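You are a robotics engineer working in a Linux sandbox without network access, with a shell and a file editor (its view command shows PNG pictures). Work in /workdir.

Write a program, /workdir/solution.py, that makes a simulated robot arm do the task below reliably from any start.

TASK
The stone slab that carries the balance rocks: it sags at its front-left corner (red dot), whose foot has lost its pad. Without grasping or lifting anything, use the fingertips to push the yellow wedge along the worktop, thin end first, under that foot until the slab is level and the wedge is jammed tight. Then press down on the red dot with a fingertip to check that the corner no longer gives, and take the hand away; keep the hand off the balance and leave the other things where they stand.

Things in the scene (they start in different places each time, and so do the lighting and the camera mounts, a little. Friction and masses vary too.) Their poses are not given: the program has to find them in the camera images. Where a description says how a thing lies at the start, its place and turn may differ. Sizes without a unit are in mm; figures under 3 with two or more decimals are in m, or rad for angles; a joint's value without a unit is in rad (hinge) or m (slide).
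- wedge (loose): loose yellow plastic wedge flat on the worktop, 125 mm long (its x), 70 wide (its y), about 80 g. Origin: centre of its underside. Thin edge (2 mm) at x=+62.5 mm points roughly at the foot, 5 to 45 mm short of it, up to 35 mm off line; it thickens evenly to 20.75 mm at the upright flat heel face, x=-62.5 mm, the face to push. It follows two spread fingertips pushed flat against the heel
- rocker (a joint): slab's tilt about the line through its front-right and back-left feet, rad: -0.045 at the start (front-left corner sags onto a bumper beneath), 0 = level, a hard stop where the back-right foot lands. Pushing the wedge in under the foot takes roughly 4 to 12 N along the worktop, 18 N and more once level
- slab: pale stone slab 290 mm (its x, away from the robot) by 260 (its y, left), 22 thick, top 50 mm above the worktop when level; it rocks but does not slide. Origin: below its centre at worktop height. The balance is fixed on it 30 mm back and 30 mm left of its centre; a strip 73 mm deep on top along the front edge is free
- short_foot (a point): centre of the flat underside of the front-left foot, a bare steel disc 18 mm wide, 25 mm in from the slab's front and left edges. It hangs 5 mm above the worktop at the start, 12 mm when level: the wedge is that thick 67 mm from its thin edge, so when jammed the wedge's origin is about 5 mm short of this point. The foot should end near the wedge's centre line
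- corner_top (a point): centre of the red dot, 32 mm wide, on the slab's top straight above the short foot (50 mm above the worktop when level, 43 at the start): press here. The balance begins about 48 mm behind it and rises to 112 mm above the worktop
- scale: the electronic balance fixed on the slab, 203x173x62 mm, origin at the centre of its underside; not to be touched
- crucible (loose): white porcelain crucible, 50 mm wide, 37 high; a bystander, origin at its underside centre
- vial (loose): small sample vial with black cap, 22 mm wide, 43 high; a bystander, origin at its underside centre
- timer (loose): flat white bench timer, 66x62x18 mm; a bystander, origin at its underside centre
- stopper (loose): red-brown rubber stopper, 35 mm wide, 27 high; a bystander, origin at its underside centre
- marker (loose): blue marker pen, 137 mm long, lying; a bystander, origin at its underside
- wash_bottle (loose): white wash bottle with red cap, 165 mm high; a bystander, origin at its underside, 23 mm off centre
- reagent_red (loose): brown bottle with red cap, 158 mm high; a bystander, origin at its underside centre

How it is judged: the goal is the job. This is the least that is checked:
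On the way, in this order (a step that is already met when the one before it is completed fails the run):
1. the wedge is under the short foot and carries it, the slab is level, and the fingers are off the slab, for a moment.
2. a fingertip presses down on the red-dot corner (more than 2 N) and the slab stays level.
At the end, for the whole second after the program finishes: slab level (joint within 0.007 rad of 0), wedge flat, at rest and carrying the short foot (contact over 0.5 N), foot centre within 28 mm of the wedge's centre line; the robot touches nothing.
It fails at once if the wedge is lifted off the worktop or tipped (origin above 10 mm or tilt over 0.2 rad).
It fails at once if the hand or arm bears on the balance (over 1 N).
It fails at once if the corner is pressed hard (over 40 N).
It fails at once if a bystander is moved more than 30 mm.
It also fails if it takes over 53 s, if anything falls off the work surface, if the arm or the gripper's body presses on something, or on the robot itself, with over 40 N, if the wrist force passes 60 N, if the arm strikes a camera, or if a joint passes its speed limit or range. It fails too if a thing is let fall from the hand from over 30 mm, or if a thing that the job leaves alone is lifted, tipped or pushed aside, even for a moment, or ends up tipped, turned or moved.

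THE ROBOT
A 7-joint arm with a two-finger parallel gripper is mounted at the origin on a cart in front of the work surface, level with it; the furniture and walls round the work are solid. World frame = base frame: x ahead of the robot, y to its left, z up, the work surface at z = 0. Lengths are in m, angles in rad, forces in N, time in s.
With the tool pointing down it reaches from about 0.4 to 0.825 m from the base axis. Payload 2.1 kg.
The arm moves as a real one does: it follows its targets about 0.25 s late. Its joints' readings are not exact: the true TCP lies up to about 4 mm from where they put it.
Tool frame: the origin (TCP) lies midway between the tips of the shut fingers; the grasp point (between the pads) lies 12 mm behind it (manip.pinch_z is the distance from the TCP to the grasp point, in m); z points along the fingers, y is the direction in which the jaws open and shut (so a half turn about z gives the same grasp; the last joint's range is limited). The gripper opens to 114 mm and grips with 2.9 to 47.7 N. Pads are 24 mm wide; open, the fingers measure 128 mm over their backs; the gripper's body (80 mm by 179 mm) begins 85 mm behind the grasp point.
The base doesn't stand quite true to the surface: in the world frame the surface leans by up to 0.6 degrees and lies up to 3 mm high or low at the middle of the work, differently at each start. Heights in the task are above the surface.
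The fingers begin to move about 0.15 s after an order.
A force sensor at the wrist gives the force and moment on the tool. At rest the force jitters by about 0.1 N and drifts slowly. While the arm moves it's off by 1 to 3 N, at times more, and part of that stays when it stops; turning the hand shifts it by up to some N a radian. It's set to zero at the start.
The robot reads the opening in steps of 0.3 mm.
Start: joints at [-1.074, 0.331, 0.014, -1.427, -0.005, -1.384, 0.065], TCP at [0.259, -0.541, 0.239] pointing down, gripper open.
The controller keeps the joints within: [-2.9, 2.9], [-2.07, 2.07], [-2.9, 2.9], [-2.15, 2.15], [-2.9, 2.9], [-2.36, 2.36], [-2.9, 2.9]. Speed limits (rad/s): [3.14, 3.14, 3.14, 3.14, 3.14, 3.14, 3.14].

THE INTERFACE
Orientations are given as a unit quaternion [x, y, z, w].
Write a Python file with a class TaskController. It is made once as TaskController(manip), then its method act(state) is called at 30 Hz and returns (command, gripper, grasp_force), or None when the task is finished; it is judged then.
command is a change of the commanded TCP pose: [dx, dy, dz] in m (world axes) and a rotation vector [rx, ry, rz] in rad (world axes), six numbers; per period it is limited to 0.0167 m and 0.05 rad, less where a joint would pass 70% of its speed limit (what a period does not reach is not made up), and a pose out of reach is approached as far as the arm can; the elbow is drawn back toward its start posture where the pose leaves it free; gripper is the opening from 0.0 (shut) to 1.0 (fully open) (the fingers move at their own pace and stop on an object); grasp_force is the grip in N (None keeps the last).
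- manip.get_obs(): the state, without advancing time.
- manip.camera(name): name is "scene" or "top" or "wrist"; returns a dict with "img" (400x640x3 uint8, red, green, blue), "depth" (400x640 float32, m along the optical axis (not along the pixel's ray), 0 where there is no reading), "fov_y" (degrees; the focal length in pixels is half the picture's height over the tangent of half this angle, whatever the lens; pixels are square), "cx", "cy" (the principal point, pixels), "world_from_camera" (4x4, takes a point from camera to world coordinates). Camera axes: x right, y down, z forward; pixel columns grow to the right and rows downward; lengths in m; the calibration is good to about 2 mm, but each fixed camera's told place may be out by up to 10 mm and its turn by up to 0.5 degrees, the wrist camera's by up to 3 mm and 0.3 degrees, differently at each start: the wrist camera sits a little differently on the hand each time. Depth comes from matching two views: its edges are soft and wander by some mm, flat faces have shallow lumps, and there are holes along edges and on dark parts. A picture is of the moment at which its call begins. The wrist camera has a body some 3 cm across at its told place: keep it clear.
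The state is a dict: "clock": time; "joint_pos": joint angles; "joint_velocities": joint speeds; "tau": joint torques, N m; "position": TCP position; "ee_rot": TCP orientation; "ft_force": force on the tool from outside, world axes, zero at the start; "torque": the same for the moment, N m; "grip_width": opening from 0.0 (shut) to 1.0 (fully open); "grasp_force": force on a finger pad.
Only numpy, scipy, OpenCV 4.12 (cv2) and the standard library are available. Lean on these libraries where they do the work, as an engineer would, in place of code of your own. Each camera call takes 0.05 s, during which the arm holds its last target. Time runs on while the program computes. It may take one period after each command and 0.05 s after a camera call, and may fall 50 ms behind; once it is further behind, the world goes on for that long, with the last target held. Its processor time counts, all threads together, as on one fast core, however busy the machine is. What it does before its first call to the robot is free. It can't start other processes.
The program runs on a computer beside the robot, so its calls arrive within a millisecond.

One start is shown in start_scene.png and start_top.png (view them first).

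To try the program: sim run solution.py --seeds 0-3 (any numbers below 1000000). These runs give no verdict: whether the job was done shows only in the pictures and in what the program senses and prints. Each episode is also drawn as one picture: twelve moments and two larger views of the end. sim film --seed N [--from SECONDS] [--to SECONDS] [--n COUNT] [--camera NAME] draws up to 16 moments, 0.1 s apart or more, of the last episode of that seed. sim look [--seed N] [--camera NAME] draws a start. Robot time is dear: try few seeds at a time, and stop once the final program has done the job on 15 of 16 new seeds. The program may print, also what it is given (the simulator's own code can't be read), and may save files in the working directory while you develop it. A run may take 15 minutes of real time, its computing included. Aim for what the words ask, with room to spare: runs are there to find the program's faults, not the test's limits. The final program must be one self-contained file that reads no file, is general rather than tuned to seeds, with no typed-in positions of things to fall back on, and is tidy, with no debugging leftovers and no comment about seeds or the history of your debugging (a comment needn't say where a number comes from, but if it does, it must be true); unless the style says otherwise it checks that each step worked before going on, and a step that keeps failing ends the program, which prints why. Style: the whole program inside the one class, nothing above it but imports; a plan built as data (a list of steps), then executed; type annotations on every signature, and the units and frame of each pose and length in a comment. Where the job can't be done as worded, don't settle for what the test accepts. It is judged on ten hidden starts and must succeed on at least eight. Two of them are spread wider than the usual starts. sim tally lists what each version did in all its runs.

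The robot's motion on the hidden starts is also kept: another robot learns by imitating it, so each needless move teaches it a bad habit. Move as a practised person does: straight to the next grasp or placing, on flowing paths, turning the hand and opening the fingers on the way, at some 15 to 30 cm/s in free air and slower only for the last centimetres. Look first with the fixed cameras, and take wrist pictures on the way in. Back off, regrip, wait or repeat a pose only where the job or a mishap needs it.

View /workdir/start_scene.png

View /workdir/start_top.png

```bash
cd /workdir; ls -la; sim --help; sim run --help; sim film --help; sim look --help; python3 -c "import numpy,scipy,cv2;print(numpy.__version__,scipy.__version__,cv2.__version__)"; nproc
```

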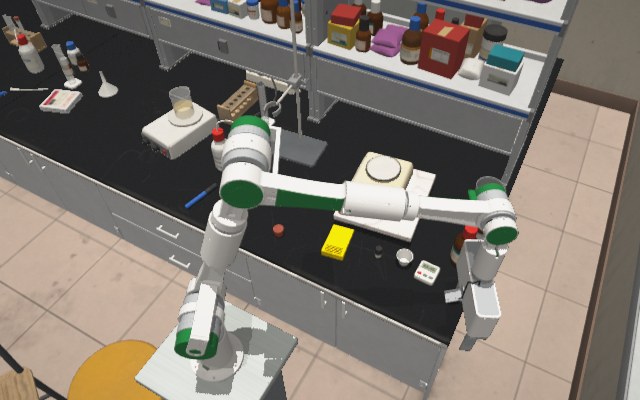

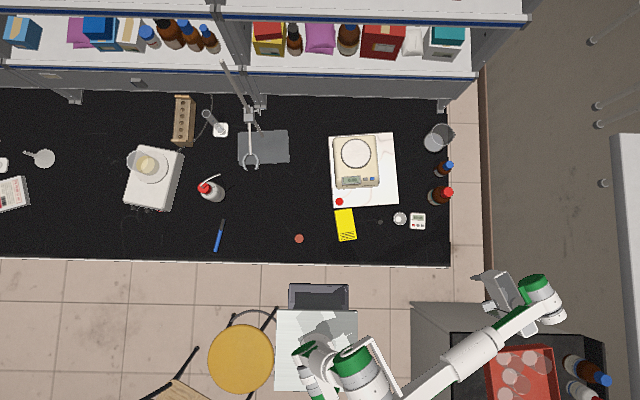

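```text
total 792
drwxr-xr-x  3 agent agent   4096 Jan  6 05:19 .
drwxr-xr-x 23 root  root    4096 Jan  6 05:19 ..
drwxr-xr-x  2 agent agent   4096 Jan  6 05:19 pics
-rw-r--r--  1 agent agent 360272 Jan  1  1970 start_scene.png
-rw-r--r--  1 agent agent 438190 Jan  1  1970 start_top.png
usage: sim [-h] {run,look,film,tally} ...

positional arguments:
  {run,look,film,tally}

options:
  -h, --help            show this help message and exit
usage: sim run [-h] [--seeds SEEDS] [--film] program

positional arguments:
  program

options:
  -h, --help     show this help message and exit
  --seeds SEEDS
  --film
usage: sim film [-h] [--seed SEED] [--from START] [--to STOP] [--n N]
                [--camera CAMERA]

options:
  -h, --help       show this help message and exit
  --seed SEED
  --from START
  --to STOP
  --n N
  --camera CAMERA
usage: sim look [-h] [--seed SEED] [--camera CAMERA]

options:
  -h, --help       show this help message and exit
  --seed SEED
  --camera CAMERA
2.3.5 1.16.1 4.12.0
4
```

```bash
cd /workdir; mkdir -p data; cat > probe.py <<'E'
import numpy as np, pickle, time, os
class TaskController:
    def __init__(s, manip):
        s.m=manip
        print([a for a in dir(manip) if not a.startswith('_')], manip.pinch_z)
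    def act(s, st):
        d={n:s.m.camera(n) for n in ('top','scene','wrist')}
        d['st']=st
        k=len(os.listdir('/workdir/data'))
        pickle.dump(d,open(f'/workdir/data/p{k}.pkl','wb'))
        print(k,st)
        for n in ('top','scene','wrist'): print(n,{a:b for a,b in d[n].items() if a not in('img','depth')})
        return None
E
sim run probe.py --seeds 0-3; ls data pics
```

```text
seed 0: ran (1.45 s)
  peaks (forces smoothed over 0.04 s; joint_speed as a share of its limit): {'wrist_N': 0.04, 'joint_speed': 0.0}
  printed:
    ['MotionError', 'camera', 'get_obs', 'pinch_z'] 0.0115
    2 {'clock': 0.0, 'joint_pos': array([-1.07335075e+00,  3.30600573e-01,  1.73728820e-02, -1.43148428e+00,
            5.45858596e-06, -1.38363595e+00,  6.59543842e-02]), 'joint_velocities': array([-0.00041553, -0.00172269, -0.00265505, -0.00039903,  0.00023235,
            0.00481261,  0.00081551]), 'tau': array([-6.47475929e-02, -2.38881487e+01, -8.63339332e-01,  1.00646836e+01,
           -4.40132795e-01, -2.70149896e-01,  2.08536011e-02]), 'position': array([ 0.26125565, -0.53826851,  0.23637813]), 'ee_rot': array([ 8.46488880e-01, -5.32395009e-01, -4.53601353e-04, -3.45321148e-03]), 'ft_force': array([0., 0., 0.]), 'torque': array([-0.00320847, -0.00207535, -0.00482604]), 'grasp_force': 0.0, 'grip_width': 1.0011097410604193}
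    top {'fov_y': 60.79481851177564, 'cx': 325.32293065224053, 'cy': 199.33750548828428, 'world_from_camera': array([[-2.15505567e-04, -9.89411230e-01,  1.45139143e-01,
             4.16131985e-01],
           [-9.99992856e-01,  7.60937765e-04,  3.70249082e-03,
             6.84036086e-03],
           [-3.77372785e-03, -1.45137308e-01, -9.89404326e-01,
             1.36617832e+00],
           [ 0.00000000e+00,  0.00000000e+00,  0.00000000e+00,
             1.00000000e+00]])}
    scene {'fov_y': 43.997249543471824, 'cx': 326.6063627871609, 'cy': 195.81771469344926, 'world_from_camera': array([[ 0.48726446, -0.6594126 ,  0.57249311, -0.34516576],
           [-0.87268609, -0.34405474,  0.34647558, -0.57530711],
           [-0.0315014 , -0.66843201, -0.74310585,  1.25737253],
           [ 0.        ,  0.        ,  0.        ,  1.        ]])}
    wrist {'fov_y': 59.88616711022987, 'cx': 317.6378506523485, 'cy': 201.82757480167155, 'world_from_camera': array([[-0.90088219, -0.42274868, -0.0984624 ,  0.3031683 ],
           [-0.43403263,  0.87462211,  0.21599037, -0.59494901],
           [-0.00519225,  0.23731777, -0.9714182 ,  0.4153883 ],
           [ 0.        ,  0.        ,  0.        ,  1.        ]])}
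seed 1: ran (1.45 s)
  peaks (forces smoothed over 0.04 s; joint_speed as a share of its limit): {'wrist_N': 0.51, 'joint_speed': 0.01}
  printed:
    ['MotionError', 'camera', 'get_obs', 'pinch_z'] 0.0115
    3 {'clock': 0.0, 'joint_pos': array([-1.07564144e+00,  3.30613626e-01,  1.70998768e-02, -1.43150031e+00,
           -5.14222826e-04, -1.38366461e+00,  6.48724999e-02]), 'joint_velocities': array([-0.00235014, -0.00036717,  0.00339282,  0.00339005, -0.00163062,
            0.00135082, -0.00036132]), 'tau': array([ 2.29131650e-01, -2.39557632e+01, -6.76760612e-01,  1.00699240e+01,
           -3.53680932e-01, -2.63380259e-01,  2.26914727e-02]), 'position': array([ 0.25971868, -0.53899056,  0.23638908]), 'ee_rot': array([ 8.46124781e-01, -5.32974861e-01, -6.16050509e-04, -3.20494515e-03]), 'ft_force': array([0., 0., 0.]), 'torque': array([ 0.00476239, -0.01089612,  0.00322373]), 'grasp_force': 0.0, 'grip_width': 1.0011097410604193}
    top {'fov_y': 60.79481851177564, 'cx': 325.32293065224053, 'cy': 199.33750548828428, 'world_from_camera': array([[-0.01901692, -0.99340523,  0.11306811,  0.42195502],
           [-0.99981626,  0.01862232, -0.00454515,  0.00600624],
           [ 0.00240959, -0.11313377, -0.99357684,  1.35707703],
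           [ 0.        ,  0.        ,  0.        ,  1.        ]])}
    scene {'fov_y': 43.997249543471824, 'cx': 326.6063627871609, 'cy': 195.81771469344926, 'world_from_camera': array([[ 0.50582867, -0.64329034,  0.57473028, -0.31704506],
           [-0.86259106, -0.37054696,  0.3444294 , -0.54805709],
           [-0.00860355, -0.66997946, -0.74232978,  1.26429402],
           [ 0.        ,  0.        ,  0.        ,  1.        ]])}
    wrist {'fov_y': 59.88616711022987, 'cx': 317.6378506523485, 'cy': 201.82757480167155, 'world_from_camera': array([[-0.90140655, -0.42165502, -0.09835281,  0.30184909],
           [-0.43294458,  0.875148  ,  0.2160439 , -0.59559588],
           [-0.00502273,  0.2373247 , -0.9714174 ,  0.41539092],
           [ 0.        ,  0.        ,  0.        ,  1.        ]])}
seed 2: ran (1.45 s)
  peaks (forces smoothed over 0.04 s; joint_speed as a share of its limit): {'wrist_N': 0.22, 'joint_speed': 0.0}
  printed:
    ['MotionError', 'camera', 'get_obs', 'pinch_z'] 0.0115
    1 {'clock': 0.0, 'joint_pos': array([-1.07277097e+00,  3.30610091e-01,  1.73726667e-02, -1.42729409e+00,
           -9.19536075e-05, -1.38358585e+00,  6.63252508e-02]), 'joint_velocities': array([ 2.04181491e-03,  1.04815073e-03,  2.04327150e-03, -1.80541901e-03,
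            3.48191590e-03, -3.61361957e-04, -7.57513168e-05]), 'tau': array([-1.27897964e-01, -2.39223297e+01, -9.13137703e-01,  1.25207947e+01,
           -4.33846298e-01, -2.82235027e-01,  1.32410695e-02]), 'position': array([ 0.26241533, -0.53970433,  0.23823105]), 'ee_rot': array([ 0.84654794, -0.53230525,  0.00138353, -0.00240603]), 'ft_force': array([0., 0., 0.]), 'torque': array([ 0.00119939,  0.0062573 , -0.00340796]), 'grasp_force': 0.0, 'grip_width': 1.0011097410604193}
    top {'fov_y': 60.79481851177564, 'cx': 325.32293065224053, 'cy': 199.33750548828428, 'world_from_camera': array([[-0.02978612, -0.9889721 ,  0.14507575,  0.39806015],
           [-0.99944316,  0.03165108,  0.01056348, -0.01380821],
           [-0.01503879, -0.14468032, -0.98936416,  1.38809468],
           [ 0.        ,  0.        ,  0.        ,  1.        ]])}
    scene {'fov_y': 43.997249543471824, 'cx': 326.6063627871609, 'cy': 195.81771469344926, 'world_from_camera': array([[ 0.50823537, -0.63871085,  0.5777069 , -0.35354973],
           [-0.86118949, -0.37143429,  0.34697152, -0.57411434],
           [-0.00703432, -0.67385831, -0.73882711,  1.25612736],
           [ 0.        ,  0.        ,  0.        ,  1.        ]])}
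    wrist {'fov_y': 59.88616711022987, 'cx': 317.6378506523485, 'cy': 201.82757480167155, 'world_from_camera': array([[-0.90071199, -0.42356678, -0.09648366,  0.3040969 ],
           [-0.43438199,  0.8753361 ,  0.21236525, -0.59565724],
           [-0.00549524,  0.23319068, -0.9724155 ,  0.41755335],
           [ 0.        ,  0.        ,  0.        ,  1.        ]])}
seed 3: ran (1.45 s)
  peaks (forces smoothed over 0.04 s; joint_speed as a share of its limit): {'wrist_N': 0.35, 'joint_speed': 0.01}
  printed:
    ['MotionError', 'camera', 'get_obs', 'pinch_z'] 0.0115
    0 {'clock': 0.0, 'joint_pos': array([-1.07244729,  0.33473596,  0.01742152, -1.43148118, -0.00444548,
           -1.38030704,  0.06730093]), 'joint_velocities': array([-0.00766748,  0.00488374, -0.00333551, -0.00685584, -0.00047644,
           -0.00556184,  0.00296289]), 'tau': array([-2.37662454e-01, -1.92708105e+01, -1.03177849e+00,  1.00284085e+01,
           -5.29040429e-01, -2.85418500e-02,  7.28324751e-03]), 'position': array([ 0.26108966, -0.53984784,  0.23405086]), 'ee_rot': array([ 0.84660714, -0.5322123 , -0.00182611, -0.00175674]), 'ft_force': array([0., 0., 0.]), 'torque': array([-0.00316958, -0.00440628, -0.00673797]), 'grasp_force': 0.0, 'grip_width': 1.0011097410604193}
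    top {'fov_y': 60.79481851177564, 'cx': 325.32293065224053, 'cy': 199.33750548828428, 'world_from_camera': array([[-0.01222619, -0.99030892,  0.13834294,  0.40157847],
           [-0.99991263,  0.01280383,  0.00328626, -0.00832707],
           [-0.00502573, -0.13829067, -0.99037893,  1.37892602],
           [ 0.        ,  0.        ,  0.        ,  1.        ]])}
    scene {'fov_y': 43.997249543471824, 'cx': 326.6063627871609, 'cy': 195.81771469344926, 'world_from_camera': array([[ 0.53675245, -0.61123577,  0.58162501, -0.35298677],
           [-0.84341785, -0.40773539,  0.34985452, -0.55642631],
           [ 0.02330551, -0.67833818, -0.73438013,  1.25357213],
           [ 0.        ,  0.        ,  0.        ,  1.        ]])}
    wrist {'fov_y': 59.88616711022987, 'cx': 317.6378506523485, 'cy': 201.82757480167155, 'world_from_camera': array([[-9.00786641e-01, -4.22000156e-01, -1.02466075e-01,
             3.03680478e-01],
           [-4.34260967e-01,  8.74852094e-01,  2.14595492e-01,
            -5.96318209e-01],
           [-9.16671003e-04,  2.37801769e-01, -9.71313275e-01,
             4.12953558e-01],
           [ 0.00000000e+00,  0.00000000e+00,  0.00000000e+00,
             1.00000000e+00]])}
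4 run
data:
p0.pkl
p1.pkl
p2.pkl
p3.pkl

pics:
```

```bash
cd /workdir; cat > v.py <<'E'
import pickle,cv2,numpy as np
rows=[]
for k in range(4):
    d=pickle.load(open(f'data/p{k}.pkl','rb'))
    c=d['top']; im=c['img'][100:280,260:480,::-1]
    dep=c['depth']; f=200/np.tan(np.radians(c['fov_y'])/2)
    v,u=np.mgrid[:400,:640]
    P=np.stack([(u-c['cx'])/f*dep,(v-c['cy'])/f*dep,dep],-1)@c['world_from_camera'][:3,:3].T+c['world_from_camera'][:3,3]
    z=cv2.applyColorMap(np.clip((P[...,2]+.02)/.14*255,0,255).astype('u1'),cv2.COLORMAP_JET); z[dep==0]=0
    rows.append(cv2.resize(np.hstack([im,z[100:280,260:480]]),None,fx=2.2,fy=2.2,interpolation=cv2.INTER_NEAREST))
cv2.imwrite('pics/a.png',np.vstack([np.hstack(rows[:2]),np.hstack(rows[2:])]))
cv2.imwrite('pics/b.png',np.vstack([np.hstack([pickle.load(open(f'data/p{k}.pkl','rb'))[n]['img'][...,::-1] for n in('scene','wrist')]) for k in (0,1)]))
E
python3 v.py
```

View /workdir/pics/a.png

View /workdir/pics/b.png

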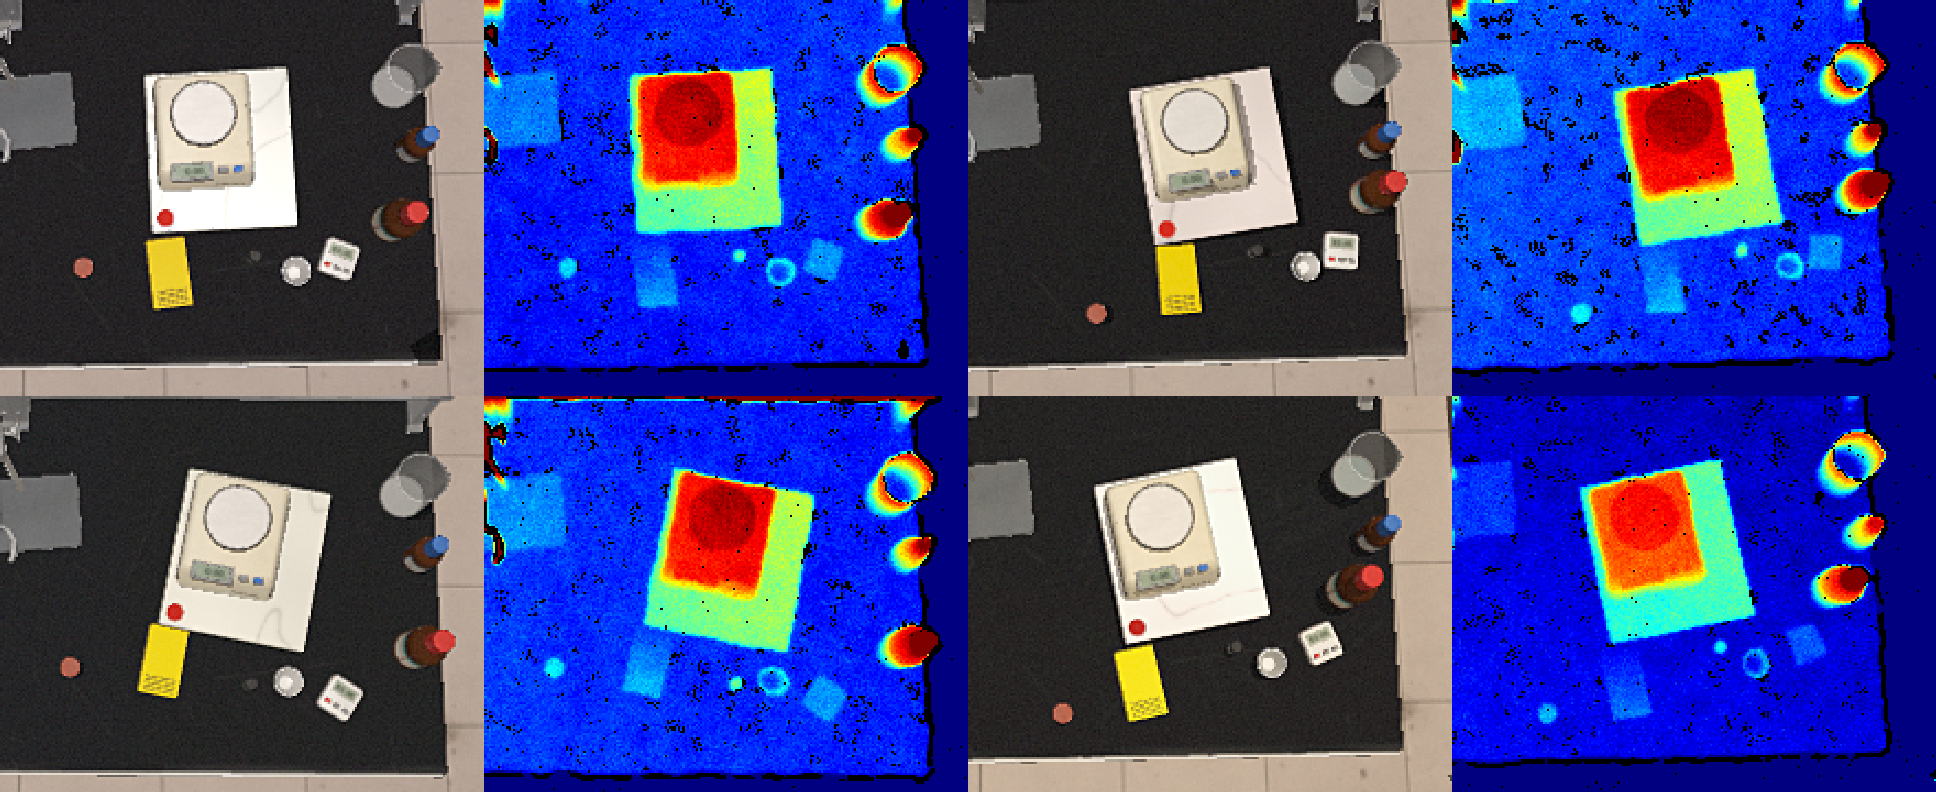

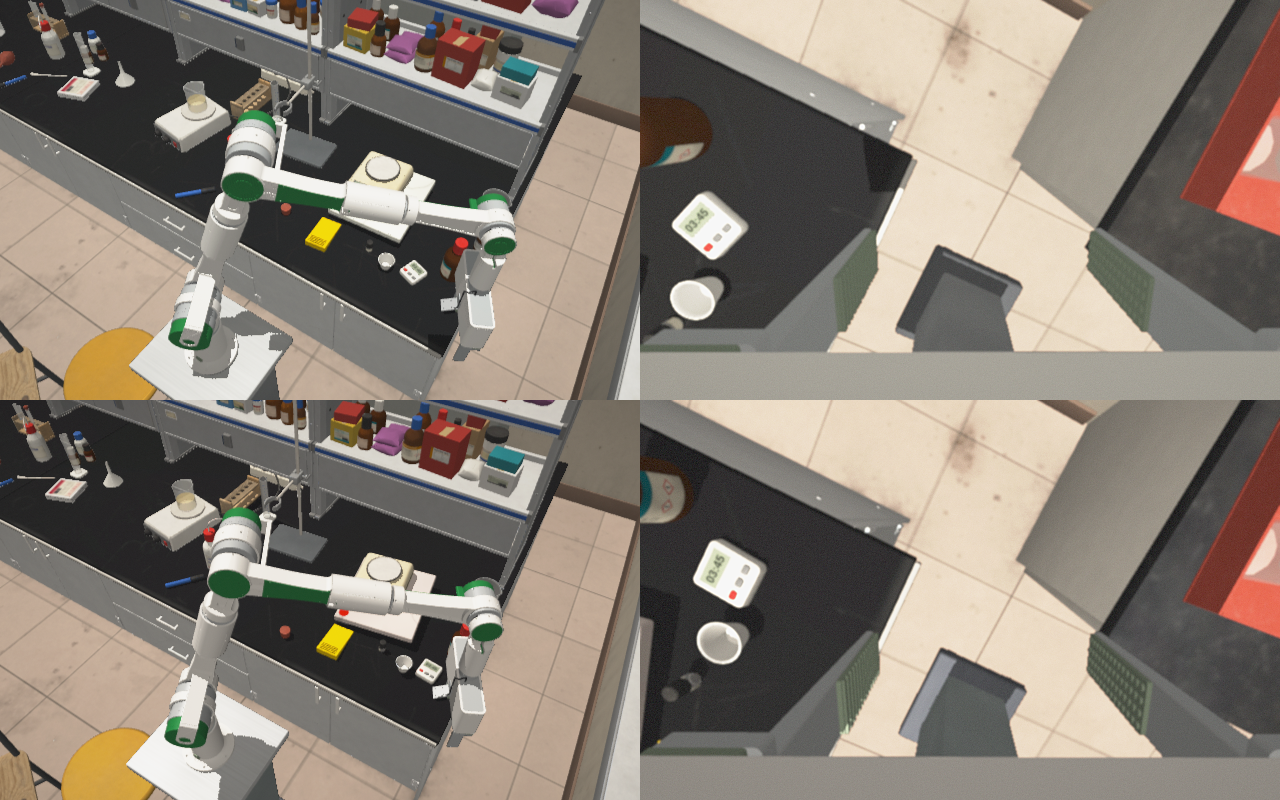

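```bash
cd /workdir; cat > v2.py <<'E'
import pickle,cv2,numpy as np
from scipy.spatial.transform import Rotation as R
np.set_printoptions(precision=4,suppress=True)
def cloud(c):
    dep=c['depth']; f=200/np.tan(np.radians(c['fov_y'])/2)
    v,u=np.mgrid[:400,:640]
    return np.stack([(u-c['cx'])/f*dep,(v-c['cy'])/f*dep,dep],-1)@c['world_from_camera'][:3,:3].T+c['world_from_camera'][:3,3]
for k in range(4):
    d=pickle.load(open(f'data/p{k}.pkl','rb'))
    c=d['top'];P=cloud(c);h=cv2.cvtColor(c['img'],cv2.COLOR_RGB2HSV)
    for nm,m in (('y',(h[...,0]>20)&(h[...,0]<36)&(h[...,1]>130)&(h[...,2]>80)),('r',((h[...,0]<8)|(h[...,0]>172))&(h[...,1]>110)&(h[...,2]>80))):
        n,l,s,_=cv2.connectedComponentsWithStats(m.astype('u1'))
        for i in range(1,n):
            q=(l==i)&(c['depth']>0)
            if s[i,4]>15 and q.any():
                p=np.median(P[q],0)
                if -.05<p[2]<.2: print(k,nm,s[i,4],p,np.median(h[q],0))
    st=d['st'];Rm=R.from_quat(st['ee_rot']).as_matrix();c=d['wrist']
    print('cam in tool',Rm.T@(c['world_from_camera'][:3,3]-st['position']))
    Q=(cloud(c)-st['position'])@Rm
    ok=(c['depth']>0)&(Q[...,2]<.02)
    for z0 in np.arange(-.07,.01,.008):
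        q=Q[ok&(Q[...,2]>z0)&(Q[...,2]<z0+.008)]
        for sg in(1,-1):
            w=q[q[:,1]*sg>0]
            if len(w)>5 and k<2: print('  z',round(z0,3),len(w),np.percentile(w[:,:2],[2,98],axis=0).T.ravel())
E
python3 v2.py
```

```text
0 y 589 [ 0.4953 -0.0459  0.0107] [ 25. 206. 236.]
0 r 117 [ 0.5764 -0.4465  0.1565] [  1. 181. 212.]
0 r 41 [ 0.5922 -0.0383  0.0455] [  2. 214. 210.]
0 r 111 [0.5621 0.3554 0.1634] [  1. 179. 216.]
0 r 83 [0.565  1.2707 0.0191] [176. 167. 164.]
0 r 66 [0.5052 0.1098 0.0245] [  5.  135.  180.5]
0 r 2368 [-0.0785 -0.8247  0.032 ] [  4. 158. 170.]
0 r 125 [-0.1032 -0.974   0.1532] [  1. 187. 102.]
cam in tool [ 0.0685 -0.0141 -0.1792]
  z -0.07 983 [-0.0103  0.0124  0.0581  0.0682]
  z -0.07 697 [-0.0106  0.0123 -0.0667 -0.0587]
  z -0.062 1150 [-0.0105  0.0121  0.0556  0.0644]
  z -0.062 1024 [-0.012   0.0121 -0.0703 -0.057 ]
  z -0.054 711 [-0.0103  0.0123  0.0555  0.0644]
  z -0.054 496 [-0.0125  0.0122 -0.0703 -0.057 ]
  z -0.046 609 [-0.011   0.0123  0.0555  0.0669]
  z -0.046 445 [-0.0236  0.012  -0.0665 -0.057 ]
  z -0.038 512 [-0.0175  0.0123  0.0554  0.0672]
  z -0.038 361 [-0.0316  0.0119 -0.071  -0.0568]
  z -0.03 424 [-0.0205  0.0122  0.0555  0.0713]
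  z -0.03 319 [-0.0193  0.012  -0.0735 -0.0569]
  z -0.022 367 [-0.0203  0.012   0.0554  0.0779]
  z -0.022 258 [-0.0119  0.0121 -0.0685 -0.0569]
  z -0.014 303 [-0.0126  0.0121  0.0555  0.0711]
  z -0.014 211 [-0.0114  0.012  -0.0645 -0.0571]
  z -0.006 80 [-0.0177  0.0118  0.0559  0.0751]
  z -0.006 58 [-0.0596  0.012  -0.1034 -0.0536]
  z 0.002 19 [-0.0701  0.0093  0.0199  0.0802]
  z 0.002 17 [-0.0709  0.0078 -0.0764 -0.0381]
1 y 591 [ 0.4864 -0.1137  0.0143] [ 26. 238. 237.]
1 r 113 [ 0.6267 -0.4658  0.1549] [  2. 188. 210.]
1 r 100 [0.5616 0.4199 0.1728] [  2. 184. 225.]
1 r 49 [ 0.5738 -0.0961  0.0477] [  2. 215. 212.]
1 r 84 [0.575  1.2823 0.0406] [176.5 167.5 170.5]
1 r 65 [0.4276 0.0348 0.0299] [  6. 140. 181.]
1 r 2680 [-0.0827 -0.8118  0.029 ] [  5. 164. 175.]
1 r 166 [-0.1019 -0.9652  0.1456] [  1. 189. 131.]
1 r 21 [-0.1548 -0.7197  0.0496] [  6. 113. 158.]
cam in tool [ 0.0684 -0.0143 -0.1793]
  z -0.07 984 [-0.0126  0.0099  0.058   0.0684]
  z -0.07 668 [-0.0125  0.0103 -0.0735 -0.0597]
  z -0.062 1127 [-0.013   0.0097  0.0555  0.0648]
  z -0.062 987 [-0.0126  0.0099 -0.0654 -0.057 ]
  z -0.054 720 [-0.0144  0.0099  0.0555  0.0692]
  z -0.054 496 [-0.017   0.01   -0.0658 -0.0569]
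  z -0.046 609 [-0.0209  0.0096  0.0554  0.074 ]
  z -0.046 423 [-0.0173  0.0101 -0.0688 -0.057 ]
  z -0.038 508 [-0.0152  0.01    0.0555  0.0705]
  z -0.038 376 [-0.0157  0.01   -0.0689 -0.057 ]
  z -0.03 427 [-0.0231  0.0101  0.0554  0.0698]
  z -0.03 310 [-0.0304  0.01   -0.0743 -0.0569]
  z -0.022 374 [-0.0134  0.0099  0.0554  0.0669]
  z -0.022 286 [-0.0306  0.0101 -0.0748 -0.0569]
  z -0.014 304 [-0.0175  0.0099  0.0557  0.0749]
  z -0.014 251 [-0.0385  0.0102 -0.0812 -0.0568]
  z -0.006 129 [-0.0468  0.0097  0.0556  0.103 ]
  z -0.006 73 [-0.0471  0.0098 -0.0998 -0.0568]
  z 0.002 20 [-0.0425  0.006   0.059   0.1283]
  z 0.002 21 [-0.0533  0.0076 -0.1564 -0.0591]
2 y 592 [ 0.5315 -0.0188  0.0145] [ 26. 222. 240.]
2 r 44 [ 0.6153 -0.0417  0.0456] [  2. 212. 200.]
2 r 89 [0.5818 1.2825 0.0326] [176.5 166.  166. ]
2 r 109 [0.568  0.4299 0.1671] [  1. 180. 204.]
2 r 128 [ 0.551  -0.4647  0.1537] [  1. 183. 208.]
2 r 71 [0.5207 0.1463 0.0278] [  6. 137. 179.]
2 r 1204 [-0.053  -0.8429  0.0412] [  4. 162. 154.]
2 r 527 [-0.0743 -0.6701  0.0311] [  4. 159. 174.]
cam in tool [ 0.0684 -0.0142 -0.1792]
3 y 620 [ 0.4533 -0.0468  0.0047] [ 27. 221. 249.]
3 r 125 [ 0.6143 -0.4201  0.1426] [  2.  187.  220.5]
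3 r 121 [0.589  0.4277 0.1575] [  2. 184. 190.]
3 r 42 [ 0.551  -0.0412  0.0376] [  2.  219.5 190.5]
3 r 67 [0.4045 0.0922 0.0183] [  7. 145. 187.]
3 r 2996 [-0.0921 -0.7954  0.0387] [  5. 163. 169.]
3 r 164 [-0.115  -0.9592  0.1472] [  2. 190. 145.]
cam in tool [ 0.0685 -0.0144 -0.1792]
```

```bash
cd /workdir; cat > probe.py <<'E'
import numpy as np, pickle
from scipy.spatial.transform import Rotation as R
class TaskController:
    def __init__(s, manip):
        s.m=manip; s.g=None; s.log=[]; s.pics=[]
    def go(s,p,r,T,g):
        p0,r0=s.p.copy(),s.r; dr=(r*r0.inv()).as_rotvec(); n=int(T*30)
        for i in range(1,n+1):
            t=i/n; a=t*t*(3-2*t)
            q=p0+a*(np.array(p)-p0); rr=R.from_rotvec(a*dr)*r0
            c=np.r_[q-s.p,(rr*s.r.inv()).as_rotvec()]; s.p,s.r=q,rr
            yield c,g,None
    def run(s):
        s.p=s.st['position'].copy(); s.r=R.from_quat(s.st['ee_rot'])
        D=R.from_quat([1,0,0,0]); 
        yield from s.go([.45,-.07,.15],D,2.8,.4)
        s.pics.append((s.st,s.m.camera('wrist')))
        yield from s.go([.45,-.07,.15],D,.8,.4)
        s.pics.append((s.st,s.m.camera('wrist')))
        T=R.from_rotvec([0,.2,0])*D
        yield from s.go([.37,-.06,.045],T,1.2,.4)
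        yield from s.go([.37,-.06,.045],T,.8,.4)
        s.pics.append((s.st,s.m.camera('wrist')))
        yield from s.go([.35,-.06,.045],D,1.2,.4)
        yield from s.go([.35,-.06,.045],D,.8,.4)
        s.pics.append((s.st,s.m.camera('wrist')))
        pickle.dump((s.log,s.pics),open('/workdir/data/k.pkl','wb'))
    def act(s, st):
        s.st=st
        if s.g is None: s.g=s.run()
        o=next(s.g,None); s.log.append((st,s.p.copy(),s.r.as_quat())); return o
E
sim run probe.py --seeds 3; cat > v3.py <<'E'
import pickle,cv2,numpy as np
from scipy.spatial.transform import Rotation as R
np.set_printoptions(precision=4,suppress=True,linewidth=200)
log,pics=pickle.load(open('data/k.pkl','rb'))
for st,p,q in log[::6]: print(round(st['clock'],2),p,st['position']-p,(R.from_quat(st['ee_rot'])*R.from_quat(q).inv()).as_rotvec().round(3),st['joint_pos'].round(2),st['ft_force'].round(1),round(st['grip_width'],3))
im=[c['img'][...,::-1] for s,c in pics]
cv2.imwrite('pics/a.png',np.vstack([np.hstack(im[:2]),np.hstack(im[2:])]))
E
python3 v3.py; ls pics
```

View /workdir/pics/a.png

```text
seed 3: ran (9.1 s)
  peaks (forces smoothed over 0.04 s; joint_speed as a share of its limit): {'wrist_N': 0.54, 'joint_speed': 0.46}
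seed 3 drawn, picture: /workdir/pics/film_5_3.png
1 run
0.0 [ 0.2612 -0.5396  0.234 ] [-0.0001 -0.0002  0.    ] [ 0.  0. -0.] [-1.07  0.33  0.02 -1.43 -0.   -1.38  0.07] [0. 0. 0.] 1.001
0.2 [ 0.2648 -0.5306  0.2324] [-0.0038 -0.0093  0.0016] [ 0.     0.    -0.022] [-1.07  0.33  0.02 -1.43 -0.   -1.38  0.07] [-0.  -0.2  0.3] 0.976
0.4 [ 0.2733 -0.5096  0.2286] [-0.0121 -0.0256  0.0064] [-0.002 -0.    -0.06 ] [-1.07  0.32  0.02 -1.44 -0.01 -1.38  0.06] [-0.  -0.1 -0.3] 0.754
0.6 [ 0.2857 -0.4786  0.2231] [-0.0189 -0.0398  0.0107] [-0.004 -0.001 -0.096] [-1.05  0.3   0.02 -1.48 -0.01 -1.36  0.04] [-0.3  0.8  0.7] 0.516
0.8 [ 0.3013 -0.4398  0.2161] [-0.022  -0.0506  0.0133] [-0.004 -0.002 -0.12 ] [-1.01  0.26  0.03 -1.54 -0.01 -1.34  0.02] [-0.4  0.5 -1.8] 0.403
1.0 [ 0.3193 -0.3951  0.2082] [-0.025  -0.0593  0.0152] [-0.004 -0.003 -0.141] [-0.97  0.21  0.05 -1.62 -0.01 -1.31 -0.  ] [-0.1  0.6 -0.7] 0.4
1.2 [ 0.3388 -0.3467  0.1995] [-0.027  -0.0652  0.0164] [-0.004 -0.003 -0.155] [-0.91  0.16  0.07 -1.69 -0.01 -1.29 -0.03] [ 0.  -0.4 -0.8] 0.4
1.4 [ 0.3589 -0.2965  0.1905] [-0.028  -0.0684  0.0171] [-0.004 -0.004 -0.162] [-0.85  0.11  0.1  -1.77 -0.01 -1.26 -0.04] [ 0.2 -0.8 -0.6] 0.4
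1.6 [ 0.3789 -0.2467  0.1816] [-0.0275 -0.0683  0.0172] [-0.004 -0.004 -0.161] [-0.77  0.07  0.13 -1.83 -0.01 -1.23 -0.06] [-0.9 -1.2  2.4] 0.4
1.8 [ 0.398  -0.1993  0.1731] [-0.0265 -0.0658  0.0168] [-0.004 -0.005 -0.155] [-0.69  0.04  0.16 -1.89 -0.01 -1.21 -0.07] [ 0.5 -0.7 -0.3] 0.4
2.0 [ 0.4153 -0.1564  0.1655] [-0.0247 -0.0607  0.0159] [-0.003 -0.005 -0.142] [-0.61  0.02  0.19 -1.93 -0.01 -1.19 -0.07] [-0.6  0.7  1. ] 0.4
2.2 [ 0.4299 -0.1199  0.1589] [-0.0218 -0.0527  0.0145] [-0.003 -0.006 -0.122] [-0.53  0.02  0.22 -1.95 -0.01 -1.17 -0.07] [ 0.2  0.5 -0.4] 0.4
2.4 [ 0.4411 -0.0921  0.1539] [-0.0177 -0.0417  0.014 ] [-0.003 -0.009 -0.097] [-0.46  0.02  0.24 -1.96 -0.01 -1.15 -0.06] [-0.2 -0.6  2.4] 0.4
2.6 [ 0.4481 -0.0748  0.1509] [-0.0127 -0.0281  0.0118] [-0.003 -0.01  -0.065] [-0.4   0.03  0.26 -1.97 -0.01 -1.14 -0.06] [ 0.1  0.2 -1.4] 0.4
2.8 [ 0.45 -0.07  0.15] [-0.0078 -0.0119  0.0067] [-0.001 -0.005 -0.027] [-0.35  0.04  0.26 -1.97 -0.01 -1.13 -0.06] [ 0.3 -0.5 -0.8] 0.4
3.05 [ 0.45 -0.07  0.15] [-0.004  -0.0026  0.004 ] [-0.001 -0.003 -0.005] [-0.31  0.05  0.24 -1.96 -0.01 -1.13 -0.06] [-0.2 -0.2 -0.3] 0.4
3.25 [ 0.45 -0.07  0.15] [-0.0029 -0.002   0.0043] [-0.001 -0.004 -0.004] [-0.29  0.06  0.22 -1.96 -0.01 -1.13 -0.06] [ 0.1 -0.1 -0.4] 0.4
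3.45 [ 0.45 -0.07  0.15] [-0.0026 -0.0019  0.0044] [-0.002 -0.005 -0.003] [-0.27  0.06  0.2  -1.95 -0.01 -1.13 -0.06] [-0.3 -0.2 -0.3] 0.4
3.65 [ 0.4498 -0.07    0.1498] [-0.0022 -0.0017  0.0047] [-0.001 -0.006 -0.003] [-0.25  0.06  0.18 -1.95 -0.01 -1.13 -0.06] [-0.1 -0.3 -0.3] 0.4
3.9 [ 0.4421 -0.069   0.1396] [ 0.0052 -0.0025  0.0145] [-0.001 -0.024 -0.003] [-0.23  0.07  0.16 -1.95 -0.01 -1.13 -0.06] [-0. -0. -0.] 0.4
4.1 [ 0.4262 -0.067   0.1188] [ 0.018  -0.0037  0.0298] [-0.001 -0.055 -0.002] [-0.21  0.07  0.14 -1.95 -0.01 -1.12 -0.06] [ 0.3 -0.1  0.3] 0.4
4.3 [ 0.4067 -0.0646  0.0931] [ 0.0232 -0.0045  0.037 ] [-0.001 -0.068 -0.002] [-0.19  0.09  0.13 -1.98 -0.02 -1.11 -0.05] [ 1.  -0.2  0.3] 0.4
4.5 [ 0.3878 -0.0622  0.0684] [ 0.0235 -0.0046  0.0375] [-0.001 -0.069 -0.002] [-0.17  0.11  0.11 -2.02 -0.02 -1.1  -0.05] [-0.4  0.6 -0.4] 0.4
4.7 [ 0.3742 -0.0605  0.0505] [ 0.0182 -0.004   0.0307] [-0.001 -0.056 -0.002] [-0.15  0.14  0.1  -2.05 -0.02 -1.08 -0.04] [0.7 0.5 0.9] 0.4
4.9 [ 0.37  -0.06   0.045] [ 0.0072 -0.0026  0.0165] [-0.001 -0.028 -0.002] [-0.13  0.17  0.08 -2.08 -0.03 -1.06 -0.03] [-0.6  0.8 -0.9] 0.4
5.1 [ 0.37  -0.06   0.045] [-0.0002 -0.002   0.0071] [-0.002 -0.01  -0.002] [-0.11  0.19  0.06 -2.09 -0.03 -1.05 -0.03] [-0.  -0.6 -0.3] 0.4
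5.3 [ 0.37  -0.06   0.045] [-0.0019 -0.0017  0.005 ] [-0.002 -0.006 -0.002] [-0.1   0.19  0.05 -2.09 -0.02 -1.05 -0.03] [ 0.1  0.  -0.5] 0.4
5.5 [ 0.37  -0.06   0.045] [-0.0029 -0.0016  0.0043] [-0.002 -0.004 -0.002] [-0.09  0.2   0.04 -2.09 -0.02 -1.05 -0.04] [-0.  -0.1 -0.4] 0.4
5.7 [ 0.37  -0.06   0.045] [-0.0039 -0.0015  0.0038] [-0.001 -0.002 -0.002] [-0.08  0.2   0.03 -2.09 -0.02 -1.05 -0.04] [-0.   0.3 -0.1] 0.4
5.95 [ 0.368 -0.06   0.045] [-0.0013 -0.0015  0.004 ] [-0.001  0.015 -0.002] [-0.07  0.2   0.02 -2.09 -0.02 -1.05 -0.04] [ 0.2  0.  -0.2] 0.4
6.15 [ 0.3641 -0.06    0.045 ] [ 0.0038 -0.0016  0.0042] [-0.001  0.039 -0.002] [-0.06  0.19  0.   -2.1  -0.01 -1.03 -0.05] [-0.2 -0.2 -0.5] 0.4
6.35 [ 0.3592 -0.06    0.045 ] [ 0.0044 -0.0017  0.0044] [-0.002  0.056 -0.003] [-0.01  0.17 -0.05 -2.12 -0.   -1.   -0.06] [-0.   1.  -0.8] 0.4
6.55 [ 0.3545 -0.06    0.045 ] [ 0.0041 -0.0023  0.0042] [-0.001  0.059 -0.005] [ 0.14  0.16 -0.22 -2.14  0.03 -0.95 -0.09] [-0.3 -0.1 -0.6] 0.4
6.75 [ 0.3511 -0.06    0.045 ] [ 0.0026 -0.0006  0.0045] [ 0.003  0.046 -0.002] [ 0.4   0.17 -0.49 -2.14  0.1  -0.91 -0.15] [0.7 0.7 0.1] 0.4
6.95 [ 0.35  -0.06   0.045] [-0.0007  0.0003  0.0036] [0.005 0.021 0.003] [ 0.65  0.21 -0.75 -2.15  0.19 -0.87 -0.22] [-0.2  0.3 -0.7] 0.4
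7.15 [ 0.35  -0.06   0.045] [-0.0017 -0.0003  0.0046] [0.003 0.    0.005] [ 0.78  0.25 -0.89 -2.15  0.26 -0.85 -0.28] [ 0.5  0.  -0.9] 0.4
7.35 [ 0.35  -0.06   0.045] [-0.0018 -0.0009  0.005 ] [ 0.001 -0.005  0.001] [ 0.81  0.26 -0.93 -2.15  0.28 -0.85 -0.29] [-0.2 -0.  -0.4] 0.4
7.55 [ 0.35  -0.06   0.045] [-0.0022 -0.0014  0.0047] [-0.    -0.005 -0.001] [ 0.82  0.26 -0.94 -2.15  0.28 -0.85 -0.29] [ 0.1  0.  -0.6] 0.4
a.png
b.png
film_5_3.png
```

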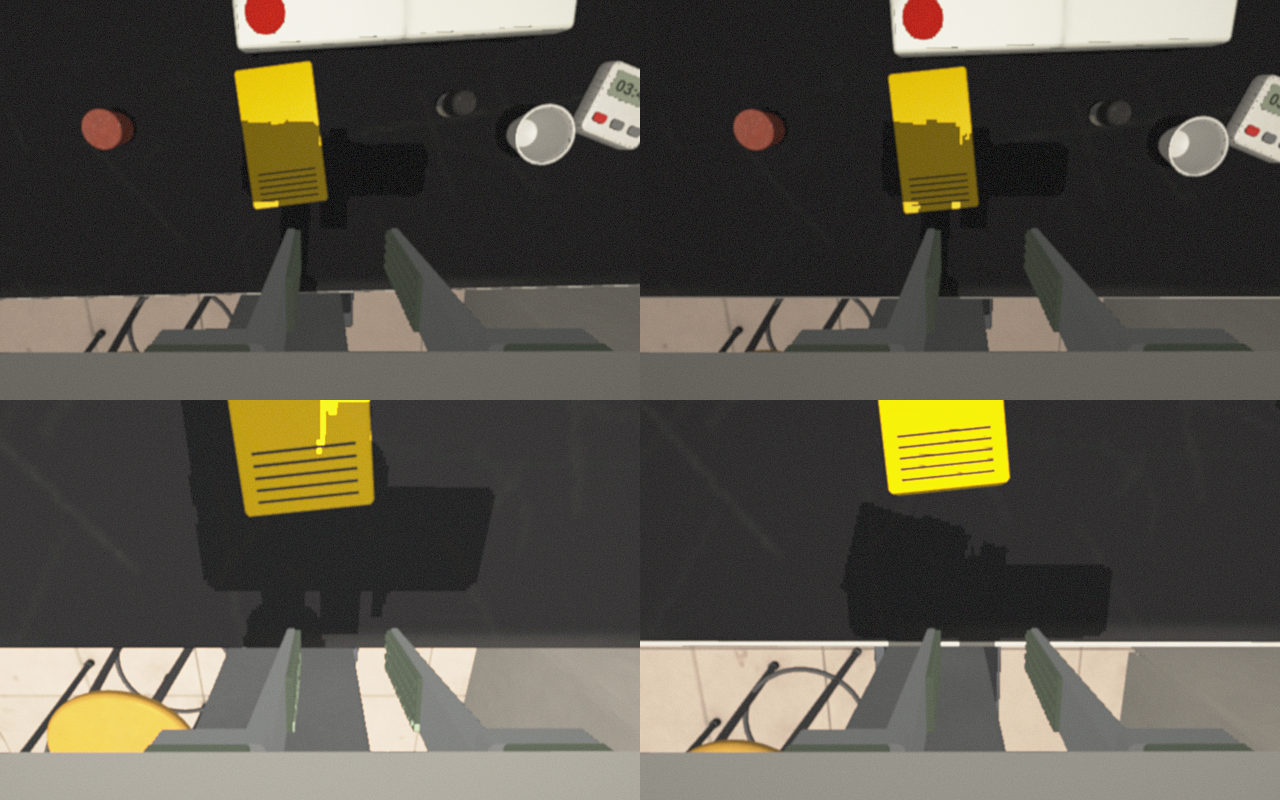

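```bash
cd /workdir; cat > k.py <<'E'
import pickle,numpy as np
from scipy.spatial.transform import Rotation as R
from scipy.optimize import least_squares
np.set_printoptions(precision=4,suppress=True,linewidth=200)
log,pics=pickle.load(open('data/k.pkl','rb'))
Q=np.array([s['joint_pos'] for s,_,_ in log]);P=np.array([s['position'] for s,_,_ in log]);t=np.array([s['clock'] for s,_,_ in log]);C=np.array([p for _,p,_ in log])
E=R.from_quat([s['ee_rot'] for s,_,_ in log])
import itertools
def frames(Q,sg):
    r=R.identity(len(Q));o=[]
    for i,a in enumerate('zyzyzyz'):
        r=r*R.from_euler(a,sg[i]*Q[:,i:i+1]);o.append(r)
    return o
best=min(itertools.product([1,-1],repeat=7),key=lambda sg:(lambda d:(d*d[0].inv()).magnitude().mean())(frames(Q,sg)[-1].inv()*E))
F=frames(Q,best);print(best)
cols=[np.tile([0,0,1.],(len(Q),1))]+[F[i].apply(v) for i,v in [(0,[1,0,0]),(0,[0,1,0]),(2,[0,0,1]),(2,[1,0,0]),(2,[0,1,0]),(3,[0,0,1]),(3,[1,0,0]),(5,[0,0,1]),(5,[1,0,0]),(5,[0,1,0])]]
A=np.stack([c.ravel() for c in cols],1);x=np.linalg.lstsq(A,P.ravel(),rcond=None)[0];print(x,np.abs(A@x-P.ravel()).max())
# lag
def sim(d,tau):
    tt=np.arange(0,t[-1]+.01,.002);i=np.clip(np.searchsorted(t,tt-d,'right')-1,0,None);u=C[i];y=u.copy()
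    for k in range(1,len(tt)):y[k]=y[k-1]+(u[k]-y[k-1])*(1-np.exp(-.002/tau))
    return np.stack([np.interp(t,tt,y[:,j]) for j in range(3)],1)
res=[]
for d in np.arange(.04,.24,.01):
    for tau in np.arange(.02,.2,.01):
        if not .2<d+tau<.28: continue
        e=(P-sim(d,tau))[20:170];res.append((e.std(0).sum(),d,tau,e.mean(0),np.abs(e-e.mean(0)).max(0)))
res.sort(key=lambda r:r[0]);print(*res[:3],sep='\n')
print((P-sim(*res[0][1:3]))[::6]*1000)
E
python3 k.py
```

```text
(1, 1, 1, -1, 1, -1, 1)
[ 0.2136  0.      0.0664  0.475  -0.     -0.0673  0.4515  0.      0.3402 -0.     -0.0361] 8.326672684688674e-16
(np.float64(0.0019347317183982245), np.float64(0.16000000000000003), np.float64(0.09), array([-0.002 , -0.0018,  0.005 ]), array([0.0025, 0.0007, 0.0022]))
(np.float64(0.0019504466084778386), np.float64(0.17000000000000004), np.float64(0.07999999999999999), array([-0.002 , -0.0018,  0.005 ]), array([0.0026, 0.0005, 0.0022]))
(np.float64(0.0019730591401996155), np.float64(0.15000000000000002), np.float64(0.09999999999999999), array([-0.002 , -0.0018,  0.005 ]), array([0.0024, 0.0009, 0.0021]))
[[-0.0797 -0.1982  0.0355]
 [-0.1332 -0.2616  0.0367]
 [-2.3386 -1.3663  2.1127]
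 [-3.7216 -1.9646  3.8816]
 [-2.3084 -1.6418  4.5799]
 [-1.8861 -1.8457  4.883 ]
 [-1.6394 -2.1429  5.1055]
 [-1.5338 -2.5441  5.2895]
 [-0.8694 -2.152   5.4045]
 [-0.9306 -2.2071  5.443 ]
 [-1.1839 -2.253   5.4427]
 [-1.5692 -2.3468  5.4501]
 [-1.7169 -1.9797  6.8488]
 [-2.1068 -1.8705  7.1038]
 [-3.6414 -1.6094  4.8097]
 [-3.7139 -1.7898  3.879 ]
 [-2.8624 -1.945   4.2563]
 [-2.5499 -1.9395  4.4205]
 [-2.4117 -1.69    4.4731]
 [-2.5466 -1.5477  4.2991]
 [-0.5106 -1.3483  5.4863]
 [-1.5332 -1.4366  4.5971]
 [-1.6478 -1.486   4.5312]
 [-1.4658 -1.536   4.8721]
 [-1.3232 -1.569   5.3615]
 [-1.4434 -1.8525  5.5206]
 [-2.0059 -1.7034  4.8657]
 [-2.9436 -1.5661  4.3133]
 [-3.9217 -1.4872  3.8402]
 [-3.2155 -1.4992  4.0304]
 [-0.8394 -1.6367  4.2465]
 [-1.7917 -1.7202  4.4094]
 [-2.2257 -2.3401  4.2429]
 [-2.2925 -0.6072  4.472 ]
 [-2.8527  0.2999  3.637 ]
 [-1.9948 -0.3015  4.5967]
 [-1.844  -0.9175  4.9555]
 [-2.1875 -1.3953  4.6772]]
```

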